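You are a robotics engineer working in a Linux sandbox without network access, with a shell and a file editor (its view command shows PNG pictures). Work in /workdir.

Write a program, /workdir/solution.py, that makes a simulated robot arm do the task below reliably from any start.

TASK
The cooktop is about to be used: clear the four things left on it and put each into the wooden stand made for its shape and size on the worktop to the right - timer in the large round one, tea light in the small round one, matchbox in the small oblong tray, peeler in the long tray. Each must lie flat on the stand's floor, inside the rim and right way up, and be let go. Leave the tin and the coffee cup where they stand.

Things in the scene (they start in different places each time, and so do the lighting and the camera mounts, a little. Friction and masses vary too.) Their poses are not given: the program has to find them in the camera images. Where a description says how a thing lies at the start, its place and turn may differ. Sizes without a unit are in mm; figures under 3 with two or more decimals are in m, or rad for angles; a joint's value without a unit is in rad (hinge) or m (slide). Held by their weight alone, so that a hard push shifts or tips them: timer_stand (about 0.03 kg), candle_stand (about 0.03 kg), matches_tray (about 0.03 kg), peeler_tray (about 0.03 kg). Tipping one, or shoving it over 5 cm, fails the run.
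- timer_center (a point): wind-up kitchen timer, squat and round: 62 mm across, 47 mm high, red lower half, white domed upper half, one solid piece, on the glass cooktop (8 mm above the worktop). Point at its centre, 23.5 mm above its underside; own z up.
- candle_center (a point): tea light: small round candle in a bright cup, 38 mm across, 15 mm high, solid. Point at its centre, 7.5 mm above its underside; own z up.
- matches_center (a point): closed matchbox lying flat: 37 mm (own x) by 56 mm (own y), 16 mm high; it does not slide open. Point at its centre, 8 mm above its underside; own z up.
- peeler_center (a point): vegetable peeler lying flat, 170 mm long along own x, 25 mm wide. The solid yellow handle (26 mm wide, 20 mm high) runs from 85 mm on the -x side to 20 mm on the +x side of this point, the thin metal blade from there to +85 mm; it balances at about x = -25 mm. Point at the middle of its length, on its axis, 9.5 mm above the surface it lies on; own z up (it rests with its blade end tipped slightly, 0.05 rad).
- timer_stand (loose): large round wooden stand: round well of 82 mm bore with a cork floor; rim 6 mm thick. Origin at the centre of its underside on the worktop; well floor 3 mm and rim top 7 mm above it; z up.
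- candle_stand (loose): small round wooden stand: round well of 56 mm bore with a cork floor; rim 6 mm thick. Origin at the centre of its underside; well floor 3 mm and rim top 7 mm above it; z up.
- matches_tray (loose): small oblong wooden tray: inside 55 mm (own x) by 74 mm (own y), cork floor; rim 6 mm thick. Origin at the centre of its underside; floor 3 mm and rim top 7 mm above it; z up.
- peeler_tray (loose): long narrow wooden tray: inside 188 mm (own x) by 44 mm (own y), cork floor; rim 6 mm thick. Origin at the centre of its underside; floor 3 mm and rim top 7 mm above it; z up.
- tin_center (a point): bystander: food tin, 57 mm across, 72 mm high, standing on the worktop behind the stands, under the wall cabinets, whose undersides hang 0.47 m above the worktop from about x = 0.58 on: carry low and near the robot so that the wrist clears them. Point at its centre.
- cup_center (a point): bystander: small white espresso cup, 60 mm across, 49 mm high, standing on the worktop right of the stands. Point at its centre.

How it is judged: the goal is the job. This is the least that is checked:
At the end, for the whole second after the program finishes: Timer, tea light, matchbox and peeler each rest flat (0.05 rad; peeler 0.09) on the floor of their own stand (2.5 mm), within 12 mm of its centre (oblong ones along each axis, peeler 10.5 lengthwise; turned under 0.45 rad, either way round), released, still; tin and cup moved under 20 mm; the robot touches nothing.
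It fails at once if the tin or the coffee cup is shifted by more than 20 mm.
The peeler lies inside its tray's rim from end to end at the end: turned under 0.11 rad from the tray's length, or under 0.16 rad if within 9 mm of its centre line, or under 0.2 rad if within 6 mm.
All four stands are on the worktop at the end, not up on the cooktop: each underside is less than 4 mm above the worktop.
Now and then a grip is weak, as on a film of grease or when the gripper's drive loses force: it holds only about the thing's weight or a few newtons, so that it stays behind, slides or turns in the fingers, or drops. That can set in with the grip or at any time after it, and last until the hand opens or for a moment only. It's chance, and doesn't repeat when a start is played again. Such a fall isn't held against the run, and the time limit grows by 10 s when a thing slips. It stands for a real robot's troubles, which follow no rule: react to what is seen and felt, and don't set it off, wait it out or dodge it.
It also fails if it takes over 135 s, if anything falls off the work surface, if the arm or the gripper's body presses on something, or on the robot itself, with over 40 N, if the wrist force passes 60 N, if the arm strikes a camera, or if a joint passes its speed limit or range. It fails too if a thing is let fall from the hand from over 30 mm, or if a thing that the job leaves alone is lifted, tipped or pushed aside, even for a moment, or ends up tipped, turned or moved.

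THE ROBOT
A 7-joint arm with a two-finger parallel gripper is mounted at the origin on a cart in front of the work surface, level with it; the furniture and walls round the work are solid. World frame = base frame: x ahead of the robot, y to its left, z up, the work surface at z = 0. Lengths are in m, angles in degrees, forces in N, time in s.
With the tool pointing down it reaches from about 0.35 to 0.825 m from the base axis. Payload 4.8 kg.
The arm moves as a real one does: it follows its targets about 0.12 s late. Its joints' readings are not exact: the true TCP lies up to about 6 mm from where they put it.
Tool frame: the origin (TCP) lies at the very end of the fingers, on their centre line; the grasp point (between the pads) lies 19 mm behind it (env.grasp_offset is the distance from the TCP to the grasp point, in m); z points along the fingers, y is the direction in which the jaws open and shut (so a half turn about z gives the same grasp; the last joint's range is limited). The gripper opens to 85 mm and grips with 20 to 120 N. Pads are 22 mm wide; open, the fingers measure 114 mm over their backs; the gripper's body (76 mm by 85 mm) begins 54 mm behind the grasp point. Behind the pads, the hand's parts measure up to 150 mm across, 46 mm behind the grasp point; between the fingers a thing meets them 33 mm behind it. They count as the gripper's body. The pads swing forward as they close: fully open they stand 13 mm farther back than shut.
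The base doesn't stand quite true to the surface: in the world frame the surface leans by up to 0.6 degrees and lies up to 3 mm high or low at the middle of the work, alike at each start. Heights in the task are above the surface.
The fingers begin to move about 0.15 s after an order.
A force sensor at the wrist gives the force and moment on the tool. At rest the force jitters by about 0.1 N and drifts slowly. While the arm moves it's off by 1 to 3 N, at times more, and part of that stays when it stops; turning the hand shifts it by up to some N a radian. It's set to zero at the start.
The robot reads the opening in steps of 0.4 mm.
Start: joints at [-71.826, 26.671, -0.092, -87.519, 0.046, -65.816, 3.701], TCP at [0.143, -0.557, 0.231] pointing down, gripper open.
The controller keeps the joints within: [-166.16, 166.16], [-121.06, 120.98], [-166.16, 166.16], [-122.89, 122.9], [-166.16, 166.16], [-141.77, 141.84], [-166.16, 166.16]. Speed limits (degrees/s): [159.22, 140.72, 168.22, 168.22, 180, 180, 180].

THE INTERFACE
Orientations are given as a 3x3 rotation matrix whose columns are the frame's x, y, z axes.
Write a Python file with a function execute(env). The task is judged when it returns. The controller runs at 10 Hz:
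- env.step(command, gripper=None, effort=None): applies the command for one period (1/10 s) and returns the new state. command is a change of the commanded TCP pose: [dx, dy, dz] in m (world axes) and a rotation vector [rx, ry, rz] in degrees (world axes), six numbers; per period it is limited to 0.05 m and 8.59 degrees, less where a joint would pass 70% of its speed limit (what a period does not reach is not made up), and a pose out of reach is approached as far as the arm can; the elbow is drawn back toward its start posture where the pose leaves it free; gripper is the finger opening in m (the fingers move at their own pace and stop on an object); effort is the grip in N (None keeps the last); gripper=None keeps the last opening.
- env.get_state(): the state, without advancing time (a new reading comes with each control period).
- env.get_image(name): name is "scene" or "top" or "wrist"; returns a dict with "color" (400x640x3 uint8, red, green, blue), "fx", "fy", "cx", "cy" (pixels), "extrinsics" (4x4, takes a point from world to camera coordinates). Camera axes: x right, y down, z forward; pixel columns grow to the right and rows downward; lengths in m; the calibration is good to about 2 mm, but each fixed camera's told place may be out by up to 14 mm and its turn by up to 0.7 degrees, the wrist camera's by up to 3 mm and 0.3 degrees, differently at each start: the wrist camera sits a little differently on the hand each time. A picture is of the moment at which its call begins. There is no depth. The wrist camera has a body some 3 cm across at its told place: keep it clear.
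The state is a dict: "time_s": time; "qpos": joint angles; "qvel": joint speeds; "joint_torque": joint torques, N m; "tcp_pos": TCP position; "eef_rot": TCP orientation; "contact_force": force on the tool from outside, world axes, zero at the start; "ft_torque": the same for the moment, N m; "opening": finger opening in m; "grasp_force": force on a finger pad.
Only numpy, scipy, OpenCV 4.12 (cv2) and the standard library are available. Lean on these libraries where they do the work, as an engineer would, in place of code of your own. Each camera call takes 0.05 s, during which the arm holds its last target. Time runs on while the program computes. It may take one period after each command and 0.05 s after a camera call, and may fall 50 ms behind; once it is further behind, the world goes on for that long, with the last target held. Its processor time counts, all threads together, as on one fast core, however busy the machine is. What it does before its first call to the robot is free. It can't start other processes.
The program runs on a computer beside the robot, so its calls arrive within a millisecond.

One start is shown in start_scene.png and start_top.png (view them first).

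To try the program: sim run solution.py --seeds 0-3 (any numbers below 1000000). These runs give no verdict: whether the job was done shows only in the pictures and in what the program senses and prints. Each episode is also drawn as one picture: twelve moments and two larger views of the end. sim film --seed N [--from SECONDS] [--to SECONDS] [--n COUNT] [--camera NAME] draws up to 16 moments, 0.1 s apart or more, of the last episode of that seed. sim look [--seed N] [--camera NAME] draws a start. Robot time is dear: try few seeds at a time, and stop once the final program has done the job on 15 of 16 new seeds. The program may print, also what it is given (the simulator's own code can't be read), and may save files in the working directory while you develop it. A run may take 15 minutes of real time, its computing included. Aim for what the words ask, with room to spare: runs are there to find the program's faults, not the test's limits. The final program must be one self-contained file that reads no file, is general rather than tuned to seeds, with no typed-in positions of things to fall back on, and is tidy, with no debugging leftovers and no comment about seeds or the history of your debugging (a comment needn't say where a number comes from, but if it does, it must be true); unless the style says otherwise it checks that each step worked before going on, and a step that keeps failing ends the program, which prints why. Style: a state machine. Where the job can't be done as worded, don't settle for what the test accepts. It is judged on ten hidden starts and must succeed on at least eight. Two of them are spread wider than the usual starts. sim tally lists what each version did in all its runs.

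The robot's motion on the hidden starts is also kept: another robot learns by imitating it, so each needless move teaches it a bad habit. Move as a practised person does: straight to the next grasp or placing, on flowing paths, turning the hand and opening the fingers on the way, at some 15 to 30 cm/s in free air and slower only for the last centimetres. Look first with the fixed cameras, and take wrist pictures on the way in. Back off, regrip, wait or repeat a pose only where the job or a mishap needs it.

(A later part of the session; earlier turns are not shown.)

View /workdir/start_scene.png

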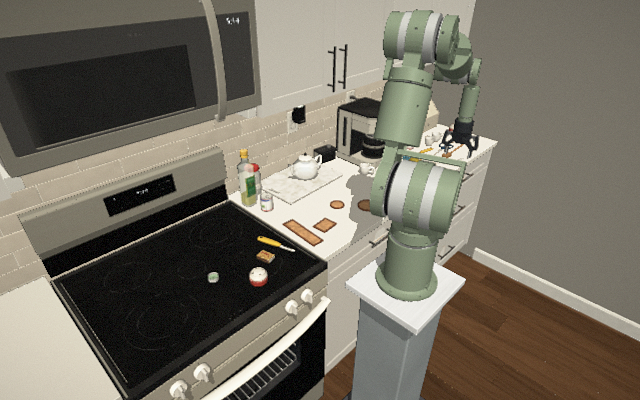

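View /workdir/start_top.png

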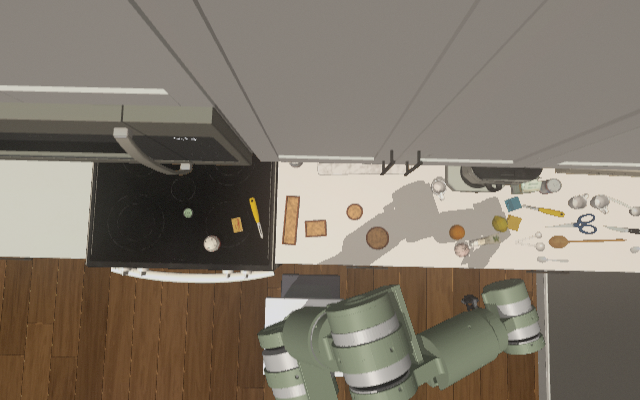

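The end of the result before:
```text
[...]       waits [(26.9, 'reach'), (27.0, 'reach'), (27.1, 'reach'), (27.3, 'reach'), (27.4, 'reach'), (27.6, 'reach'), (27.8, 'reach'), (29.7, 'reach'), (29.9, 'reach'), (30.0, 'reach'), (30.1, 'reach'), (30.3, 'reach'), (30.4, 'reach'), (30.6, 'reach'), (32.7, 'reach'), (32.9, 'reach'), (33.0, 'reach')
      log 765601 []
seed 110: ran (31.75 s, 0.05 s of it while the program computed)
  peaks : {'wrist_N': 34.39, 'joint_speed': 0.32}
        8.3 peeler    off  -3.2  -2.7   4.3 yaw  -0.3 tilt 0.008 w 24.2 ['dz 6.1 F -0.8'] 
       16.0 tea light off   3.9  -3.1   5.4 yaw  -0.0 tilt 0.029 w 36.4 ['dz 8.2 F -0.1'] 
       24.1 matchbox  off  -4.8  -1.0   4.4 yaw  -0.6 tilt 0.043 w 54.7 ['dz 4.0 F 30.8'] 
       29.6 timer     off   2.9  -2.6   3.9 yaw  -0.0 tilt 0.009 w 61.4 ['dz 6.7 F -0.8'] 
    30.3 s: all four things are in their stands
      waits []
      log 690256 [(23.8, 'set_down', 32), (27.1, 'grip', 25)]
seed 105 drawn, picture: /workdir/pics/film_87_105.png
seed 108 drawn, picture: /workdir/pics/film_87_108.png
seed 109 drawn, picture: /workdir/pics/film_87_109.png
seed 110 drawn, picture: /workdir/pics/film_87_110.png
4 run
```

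```bash
cd /workdir && python3 dev/show.py 765601 0 27.5 f | grep -E "peeler stand|^ +2[4-7]" | cut -c1-150;  python3 dev/show.py 765601 23.3 27.2 i; cp pics/a.png pics/b.png; python3 dev/show.py 690256 19.3 24.2 sfi | grep -v "reach  " | cut -c1-150
```

View /workdir/pics/b.png

View /workdir/pics/a.png

```text
        0.00 fit peeler stand     [ 468.9 -506.7   -6.6] d [  0.9  17.3  -6.6  -0.8  -0.5 -56.8] seen 0.53 sup 1.00 sig [1.7 1.1 3.3]
        23.55 fit peeler stand     [ 469.  -505.4   -4.9] d [ 0.1  1.3  1.7 -2.1 -1.2 -3.1] seen 0.46 sup 0.79 sig [5.1 1.  1.3]
        23.55 fit peeler stand     [ 468.8 -505.4   -5. ] d [-0.1  1.3  1.7 -2.1 -1.2 -3.1] seen 0.46 sup 0.79 sig [5.1 1.  1.3]
        23.55 fit peeler stand     [ 468.8 -505.3   -4.9] d [-0.1  1.3  1.7 -2.1 -1.2 -3. ] seen 0.46 sup 0.79 sig [5.1 1.  1.3]
        23.85 fit peeler stand     [ 468.9 -506.1   -7.1] d [-0.  -0.7 -2.1 -2.4  0.6  1.3] seen 0.44 sup 0.99 sig [1.3 0.4 1. ]
        24.10 fit peeler           [ 468.9 -491.7   18.4] d [ 0.   0.  -0.1  0.3 -0.  -0.9] seen 0.59 sup 0.61 sig [0.2 0.1 0.3]
        24.10 fit peeler           [ 468.4 -492.    16.7] d [-0.5 -0.2 -1.8  4.1  9.6 -1.8] seen 0.59 sup 0.63 sig [0.8 0.4 1.6]
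        24.10 fit peeler           [ 467.5 -492.9   12.4] d [ 0.4  0.5  2.  -4.1 10.4  2.3] seen 0.60 sup 0.66 sig [0.7 0.4 1.8]
        24.10 fit peeler           [ 468.  -492.4   14.8] d [-0.8  0.2  0.3  0.3  7.3  0.5] seen 0.60 sup 0.64 sig [0.8 0.4 1.6]
        24.10 fit peeler           [ 468.4 -492.    16.7] d [-0.5 -0.2 -1.8  4.1  9.6 -1.8] seen 0.59 sup 0.63 sig [0.8 0.4 1.6]
        24.10 fit peeler stand     [ 469.  -505.5   -6.7] d [ 0.   0.6  0.4  0.4 -0.8  1.2] seen 0.39 sup 1.00 sig [1.1 0.2 0.8]
        24.90 fit peeler           [ 468.7 -505.2   -4. ] d [-0.3  0.3 -0.4  6.9  7.   3.2] seen 0.78 sup 0.71 sig [0.5 0.3 1.1]
        24.90 fit peeler stand     [ 469.  -505.3   -6.6] d [ 0.   0.2  0.  -0.1 -0.4  0.7] seen 0.45 sup 0.99 sig [1.4 0.2 0.7]
        25.95 fit peeler           [ 467.5 -505.4   -5.4] d [ -0.5   0.4  -1.1  39.6  42.5 -10.9] seen 1.00 sup 0.76 sig [0.6 0.5 2. ]
        25.95 fit peeler           [ 467.5 -505.4   -5.4] d [ -0.5   0.4  -1.1  39.5  42.4 -10.9] seen 1.00 sup 0.76 sig [0.6 0.5 2. ]
        25.95 fit peeler           [ 366.4 -603.7   -4.7] d [   3.1    5.3   -0.3    2.7    5.9 -125.5] seen 0.35 sup 0.34 sig [2.2 3.7 2.9]
        25.95 fit peeler           [ 366.4 -603.7   -4.6] d [   3.2    5.3   -0.3    3.3    4.8 -124. ] seen 0.35 sup 0.34 sig [2.2 3.7 2.9]
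        25.95 fit peeler           [ 371.9 -635.5   -4.3] d [ 1.9 -3.1 -0.   1.2  1.5 34. ] seen 0.41 sup 0.24 sig [2.6 3.  3. ]
        25.95 fit peeler           [ 373.9 -638.7   -4.2] d [  3.9  -6.3   0.1   3.2   0.  117.3] seen 0.41 sup 0.26 sig [2.6 2.6 3. ]
        26.00 fit matchbox         [ 454.5 -341.6   -5.1] d [  0.6  -0.3  -2.4  -1.6 -18.2   7. ] seen 0.98 sup 0.91 sig [0.4 0.7 0.8]
        26.00 fit peeler stand     [ 469.  -505.7   -6.8] d [-0.  -0.4 -0.2  0.  -0.3  0.1] seen 0.61 sup 1.00 sig [0.9 0.1 0.8]
        26.00 fit matchbox stand   [ 452.9 -340.2   -7.1] d [ 0.1 -0.4 -1.5 -0.   0.2 -0.2] seen 0.82 sup 0.86 sig [0.2 0.5 0.6]
        26.25 fit peeler           [ 467.4 -505.4   -6.1] d [-0.1 -0.  -0.6 11.   5.1 -2.1] seen 1.00 sup 0.76 sig [0.6 0.4 1.8]
        26.25 fit peeler stand     [ 469.  -505.7   -6.8] d [ 0.   0.  -0.   0.2 -0.2  0.1] seen 0.62 sup 1.00 sig [0.8 0.1 0.6]
        26.50 fit peeler           [ 467.5 -505.2   -6.2] d [ 0.1  0.2 -0.1  9.1 -3.   0.1] seen 0.90 sup 0.76 sig [0.6 0.5 1.9]
        26.50 fit peeler           [ 467.5 -505.2   -6.2] d [ 0.1  0.2 -0.1  9.2 -3.1  0.1] seen 0.90 sup 0.76 sig [0.6 0.5 1.9]
        26.50 fit peeler           [ 467.5 -505.2   -6.2] d [ 0.1  0.2 -0.1 11.  -2.7  0. ] seen 0.90 sup 0.77 sig [0.6 0.5 1.9]
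        26.50 fit peeler stand     [ 469.  -505.5   -6.9] d [ 0.   0.2 -0.  -0.6 -0.1  0. ] seen 0.57 sup 1.00 sig [0.9 0.1 0.6]
        26.85 fit peeler           [ 468.  -504.9   -5. ] d [ 0.5  0.3  1.2  3.6 -7.1 -0.7] seen 0.82 sup 0.79 sig [0.6 0.5 1.6]
        26.85 fit peeler           [ 468.  -504.9   -4.9] d [ 0.5  0.3  1.3  2.9 -7.3 -0.7] seen 0.82 sup 0.79 sig [0.6 0.5 1.6]
        26.85 fit peeler           [ 468.  -504.9   -5. ] d [ 0.5  0.3  1.2  3.  -7.3 -0.7] seen 0.82 sup 0.79 sig [0.6 0.5 1.6]
        26.85 fit peeler stand     [ 469.  -505.3   -6.8] d [ 0.   0.2  0.  -0.1 -0.3  0.3] seen 0.49 sup 1.00 sig [1.1 0.1 0.6]
        27.00 fit peeler           [ 468.2 -504.9   -4.7] d [ 0.2  0.   0.3 -4.3 -3.1  0.4] seen 0.82 sup 0.79 sig [0.6 0.5 1.6]
        27.00 fit peeler           [ 468.2 -504.9   -4.6] d [ 0.2  0.1  0.3  3.6 -1.7 -0.2] seen 0.82 sup 0.78 sig [0.6 0.5 1.6]
        27.00 fit peeler           [ 468.2 -504.9   -4.7] d [ 0.2  0.   0.3  1.2 -1.6 -0.1] seen 0.82 sup 0.78 sig [0.6 0.6 1.6]
        27.00 fit peeler stand     [ 469.  -505.3   -6.8] d [ 0.   0.   0.  -0.1 -0.2  0.2] seen 0.48 sup 1.00 sig [1.  0.1 0.6]
        27.15 fit peeler           [ 468.2 -504.9   -4.6] d [ 0.   0.1  0.1  3.5 -1.2  0.5] seen 0.82 sup 0.78 sig [0.6 0.6 1.6]
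        27.15 fit peeler           [ 468.2 -504.9   -4.6] d [ 0.   0.1  0.1  3.4 -1.2  0.4] seen 0.82 sup 0.78 sig [0.6 0.6 1.6]
        27.15 fit peeler           [ 468.2 -504.9   -4.6] d [-0.   0.1  0.1  3.5 -1.3  0.5] seen 0.82 sup 0.78 sig [0.6 0.6 1.6]
        27.15 fit peeler stand     [ 469.  -505.3   -6.8] d [ 0.   0.   0.1 -0.1 -0.1  0.1] seen 0.47 sup 1.00 sig [1.  0.1 0.5]
        27.30 fit peeler           [ 468.2 -504.9   -4.5] d [ 0.  -0.1  0.1 -9.1 -2.2  0.7] seen 0.82 sup 0.79 sig [0.6 0.6 1.6]
        27.30 fit peeler           [ 468.2 -504.9   -4.5] d [-0.   0.   0.1 -0.  -0.7  0.1] seen 0.82 sup 0.78 sig [0.6 0.6 1.6]
        27.30 fit peeler           [ 468.2 -504.9   -4.5] d [-0.   0.   0.1  0.2 -0.6  0.1] seen 0.82 sup 0.78 sig [0.6 0.6 1.6]
        27.30 fit peeler stand     [ 469.  -505.3   -6.8] d [ 0.   0.  -0.  -0.1 -0.1  0.1] seen 0.47 sup 1.00 sig [1.  0.1 0.5]
        27.45 fit peeler           [ 468.2 -504.9   -4.6] d [ 0.   0.1 -0.   7.6 -0.6  0.3] seen 0.82 sup 0.78 sig [0.6 0.6 1.7]
        27.45 fit peeler           [ 468.2 -504.8   -4.5] d [ 0.   0.1 -0.   9.7 -0.4  0.1] seen 0.82 sup 0.78 sig [0.6 0.6 1.7]
        27.45 fit peeler           [ 468.2 -504.8   -4.5] d [ 0.   0.1  0.   9.3 -0.5  0.1] seen 0.82 sup 0.78 sig [0.6 0.6 1.7]
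        27.45 fit peeler stand     [ 469.  -505.3   -6.7] d [-0.  -0.   0.  -0.1 -0.1  0.1] seen 0.47 sup 0.99 sig [1.  0.1 0.4]
        19.30 fit matchbox         [530.3 479.4  10.3] d [ 6.  -0.6  6.4 -1.3  1.9 -2.6] seen 1.00 sup 0.91 sig [0.3 0.4 0.7]
        19.55 fit matchbox         [531.2 479.1  12.2] d [ 0.9 -0.2  1.9 -0.3  2.7 -0.5] seen 0.92 sup 0.99 sig [0.3 0.2 0.6]
        19.80 fit matchbox         [531.  479.8  11.2] d [-0.2  0.7 -1.   1.2  1.5  0.6] seen 1.00 sup 0.98 sig [0.3 0.1 0.5]
20.35 grip     [531.1 479.8  11.6] yaw -0 err [-1.7  0.4  1.6] F [-0.3  2.1  0.3] op 77.4/0 gf 0.0
20.45 grip     [531.1 479.8  13.6] yaw -0 err [-0.4  0.2 -0.4] F [ 0.3  1.7 -0.3] op 71.9/0 gf 0.0
20.55 grip     [531.1 479.8  14. ] yaw -0 err [ 0.6 -0.2 -0.4] F [ 0.4  1.5 -0.2] op 57.5/0 gf 0.0
20.65 grip     [531.1 479.8  14.4] yaw -0 err [ 1.  -0.2 -0.5] F [-0.1  1.4  0.8] op 54.7/0 gf 20.9
        20.65 fit matchbox         [531.5 480.1  10.9] d [ 0.5  0.5 -0.3  1.2 -1.7  3.7] seen 0.60 sup 0.83 sig [0.3 0.4 0.4]
20.80 carry    [531.  479.7  17.7] yaw -0 err [ 1.2 -0.3 -3.7] F [ 0.3  1.3 -0.8] op 54.7/0 gf 21.2
20.90 carry    [529.5 472.7  23.2] yaw 0 err [ 2.8  6.1 -7.9] F [ 0.1  1.1 -1.7] op 54.7/0 gf 21.3
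21.00 carry    [526.  457.1  26.1] yaw 1 err [ 4.6 19.1 -5.6] F [ 0.9  2.9 -0.5] op 54.7/0 gf 21.3
21.10 carry    [521.1 434.8  27.5] yaw 2 err [ 5.  28.5 -2.6] F [0.5 2.5 0.2] op 54.7/0 gf 21.3
21.20 carry    [515.1 407.7  27.5] yaw 4 err [ 6.7 34.5  0.8] F [0.6 1.6 0.5] op 54.7/0 gf 21.3
        21.20 fit matchbox         [521.3 442.7  25.3] d [-0.1  0.  -0.1 -0.1  0.5 -0.4] seen 0.60 sup 0.99 sig [0.2 0.3 0.2]
21.35 carry    [509.1 380.3  27.5] yaw 6 err [ 7.  29.1  5.4] F [0.3 2.4 0.8] op 54.7/0 gf 21.3
21.45 carry    [503.  352.9  27.5] yaw 8 err [ 9.6 36.3  5.1] F [ 0.5  2.5 -0.5] op 54.7/0 gf 21.3
21.55 carry    [497.  325.5  27.5] yaw 10 err [ 8.8 35.9  3.1] F [ 0.5  0.8 -0.8] op 54.7/0 gf 21.3
21.65 carry    [490.9 298.2  27.5] yaw 13 err [ 8.5 34.7  2.8] F [-0.9  1.2 -0.7] op 54.7/0 gf 21.3
21.75 carry    [484.9 270.8  27.5] yaw 15 err [ 9.3 34.8  3.6] F [-0.   1.8 -0. ] op 54.7/0 gf 21.3
        21.75 fit matchbox         [493.5 305.9  28. ] d [-0.  -0.  -0.1 -0.3 -0.2 -0.4] seen 0.60 sup 0.96 sig [0.2 0.3 0.2]
21.90 carry    [478.8 243.4  27.5] yaw 18 err [ 8.4 28.4  5.1] F [0.1 2.7 0.2] op 54.7/0 gf 21.3
22.00 carry    [472.8 216.1  27.5] yaw 21 err [10.8 35.2  4.2] F [ 0.9  2.9 -0.9] op 54.7/0 gf 21.3
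22.10 carry    [466.7 188.7  27.5] yaw 23 err [10.  35.1  2.7] F [-0.3  2.2 -0. ] op 54.7/0 gf 21.3
22.20 carry    [460.7 161.3  27.5] yaw 26 err [ 9.7 34.   2.6] F [ 1.6  1.6 -0.3] op 54.7/0 gf 21.3
22.30 carry    [454.6 133.9  27.5] yaw 28 err [10.4 33.8  3.2] F [ 0.1  1.9 -0.4] op 54.7/0 gf 21.3
        22.30 fit matchbox         [464.2 168.   27.7] d [-0.1 -0.  -0.1  0.4 -0.6 -0. ] seen 0.60 sup 0.97 sig [0.2 0.2 0.2]
22.45 carry    [448.6 106.6  27.4] yaw 30 err [ 9.3 27.4  4.3] F [ 0.5  3.  -0.1] op 54.7/0 gf 21.3
22.55 carry    [442.5  79.2  26.4] yaw 32 err [11.7 33.6  4.6] F [-0.8  3.6 -0.5] op 54.7/0 gf 21.3
22.65 carry    [436.5  51.9  24.1] yaw 34 err [11.4 33.9  5.4] F [-0.6  1.9  0.8] op 54.7/0 gf 21.3
22.75 carry    [430.5  24.6  22.4] yaw 35 err [11.1 33.   5.4] F [ 0.6  1.6 -1.8] op 54.7/0 gf 21.3
        22.75 fit matchbox         [440.9  57.7  24.8] d [-0.  -0.  -0.1  0.1 -1.5 -1. ] seen 0.60 sup 0.74 sig [0.2 0.2 0.2]
        22.75 fit matchbox         [439.4  55.7  21.5] d [ -1.5  -2.1  -3.3 -24.9  30.4  -1.9] seen 0.60 sup 1.00 sig [0.4 0.6 0.7]
        22.75 fit matchbox         [437.7  54.5  24. ] d [ 1.3  0.9  1.6 -5.1  1.9 -2.7] seen 0.65 sup 0.97 sig [0.5 0.5 0.6]
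        22.75 fit matchbox         [437.7  54.4  23.9] d [ 2.8  2.   5.5 -4.1 -0.8 -2.4] seen 0.65 sup 0.97 sig [0.5 0.5 0.6]
        22.75 fit matchbox         [439.2  55.5  24.3] d [  1.2   0.8   2.8 -46.   64.1  -4.5] seen 0.65 sup 0.95 sig [0.3 0.4 0.5]
22.90 carry    [425.2   0.7  22.1] yaw 36 err [ 8.6 23.2  3.8] F [ 0.2  2.7 -1. ] op 54.7/0 gf 21.3
23.00 carry    [421.3 -16.9  21. ] yaw 36 err [ 9.4 23.   4.7] F [-0.9  2.8 -0.4] op 54.7/0 gf 21.3
        23.00 fit matchbox         [430.    6.1  22.7] d [-0.  -0.  -0.  -0.6 -0.5 -1. ] seen 0.60 sup 0.74 sig [0.2 0.2 0.2]
        23.00 fit matchbox         [428.6   4.3  19.8] d [ -1.4  -1.8  -2.9 -26.   28.8  -0.4] seen 0.60 sup 1.00 sig [0.4 0.6 0.7]
        23.00 fit matchbox         [427.    2.9  22.3] d [ 1.4  1.1  2.  -8.5  5.8 -1.4] seen 0.65 sup 0.95 sig [0.5 0.5 0.7]
        23.00 fit matchbox         [426.9   2.8  22.1] d [ 2.8  2.2  5.8 -8.   3.8 -0.9] seen 0.65 sup 0.95 sig [0.5 0.5 0.6]
        23.00 fit matchbox         [428.6   3.9  22.5] d [  1.4   1.    3.2 -48.1  61.1  -2.5] seen 0.65 sup 0.95 sig [0.3 0.4 0.5]
        23.00 fit matchbox stand   [417.6 -42.   -4.4] d [ 2.5 -0.3  1.6  0.7 -1.3 -0.9] seen 0.35 sup 1.00 sig [0.5 0.6 0.9]
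23.15 carry    [420.2 -29.7  20.3] yaw 36 err [ 6.9 12.9  6.1] F [-0.6  2.4 -0.5] op 54.7/0 gf 21.3
23.25 carry    [418.9 -38.3  18. ] yaw 36 err [ 7.6 12.1  8.1] F [-0.9  2.6 -0.3] op 54.7/0 gf 21.3
        23.25 fit matchbox         [425.8 -26.2  23. ] d [-0.  -0.  -0.1 -1.  -0.2 -1.3] seen 0.60 sup 0.97 sig [0.2 0.2 0.2]
        23.25 fit matchbox stand   [417.3 -42.9  -5.9] d [-0.3 -0.9 -1.5  0.5 -0.5  1. ] seen 0.39 sup 0.92 sig [0.2 0.5 0.8]
23.40 carry    [418.  -42.6  12.5] yaw 36 err [ 7.1  5.3 10.4] F [-0.7  2.5 -0.5] op 54.7/0 gf 21.3
23.50 carry    [417.9 -42.9   8. ] yaw 36 err [5.  1.9 9.1] F [-1.1  3.3 -0. ] op 54.7/0 gf 21.3
23.60 carry    [417.9 -42.9   5.8] yaw 36 err [1.  0.3 4.3] F [ 0.4  3.  -0.8] op 54.7/0 gf 21.3
23.70 set_down [417.9 -42.9   5.8] yaw 36 err [-1.8 -0.6 -0.7] F [-0.8  3.2  6.6] op 54.7/0 gf 22.2
23.80 set_down [417.9 -42.9   7.3] yaw 36 err [-2.5 -1.4 -3. ] F [ 3.6  9.4 30.8] op 54.7/0 gf 24.7
23.90 release  [417.9 -42.9   7.3] yaw 36 err [-3.1 -2.3 -2.9] F [1.3 4.2 9. ] op 54.7/71 gf 22.5
24.00 release  [417.9 -42.9   7.3] yaw 36 err [-3.7 -2.7 -2.7] F [-0.4  2.3  0.3] op 60.6/71 gf 0.0
24.10 release  [417.9 -42.9   7.3] yaw 36 err [-4.1 -2.4 -2.5] F [-0.5  2.5 -0.3] op 70.8/71 gf 0.0
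        24.10 fit matchbox         [413.  -46.9   0.2] d [ -0.2  -1.6   3.2 -14.6  36.6  -6.1] seen 1.00 sup 0.99 sig [0.2 0.3 0.4]
        24.10 fit matchbox stand   [416.3 -43.3  -4.1] d [-1.  -0.4  1.8  0.3 -1.3  0. ] seen 0.59 sup 1.00 sig [0.2 0.2 0.4]
```

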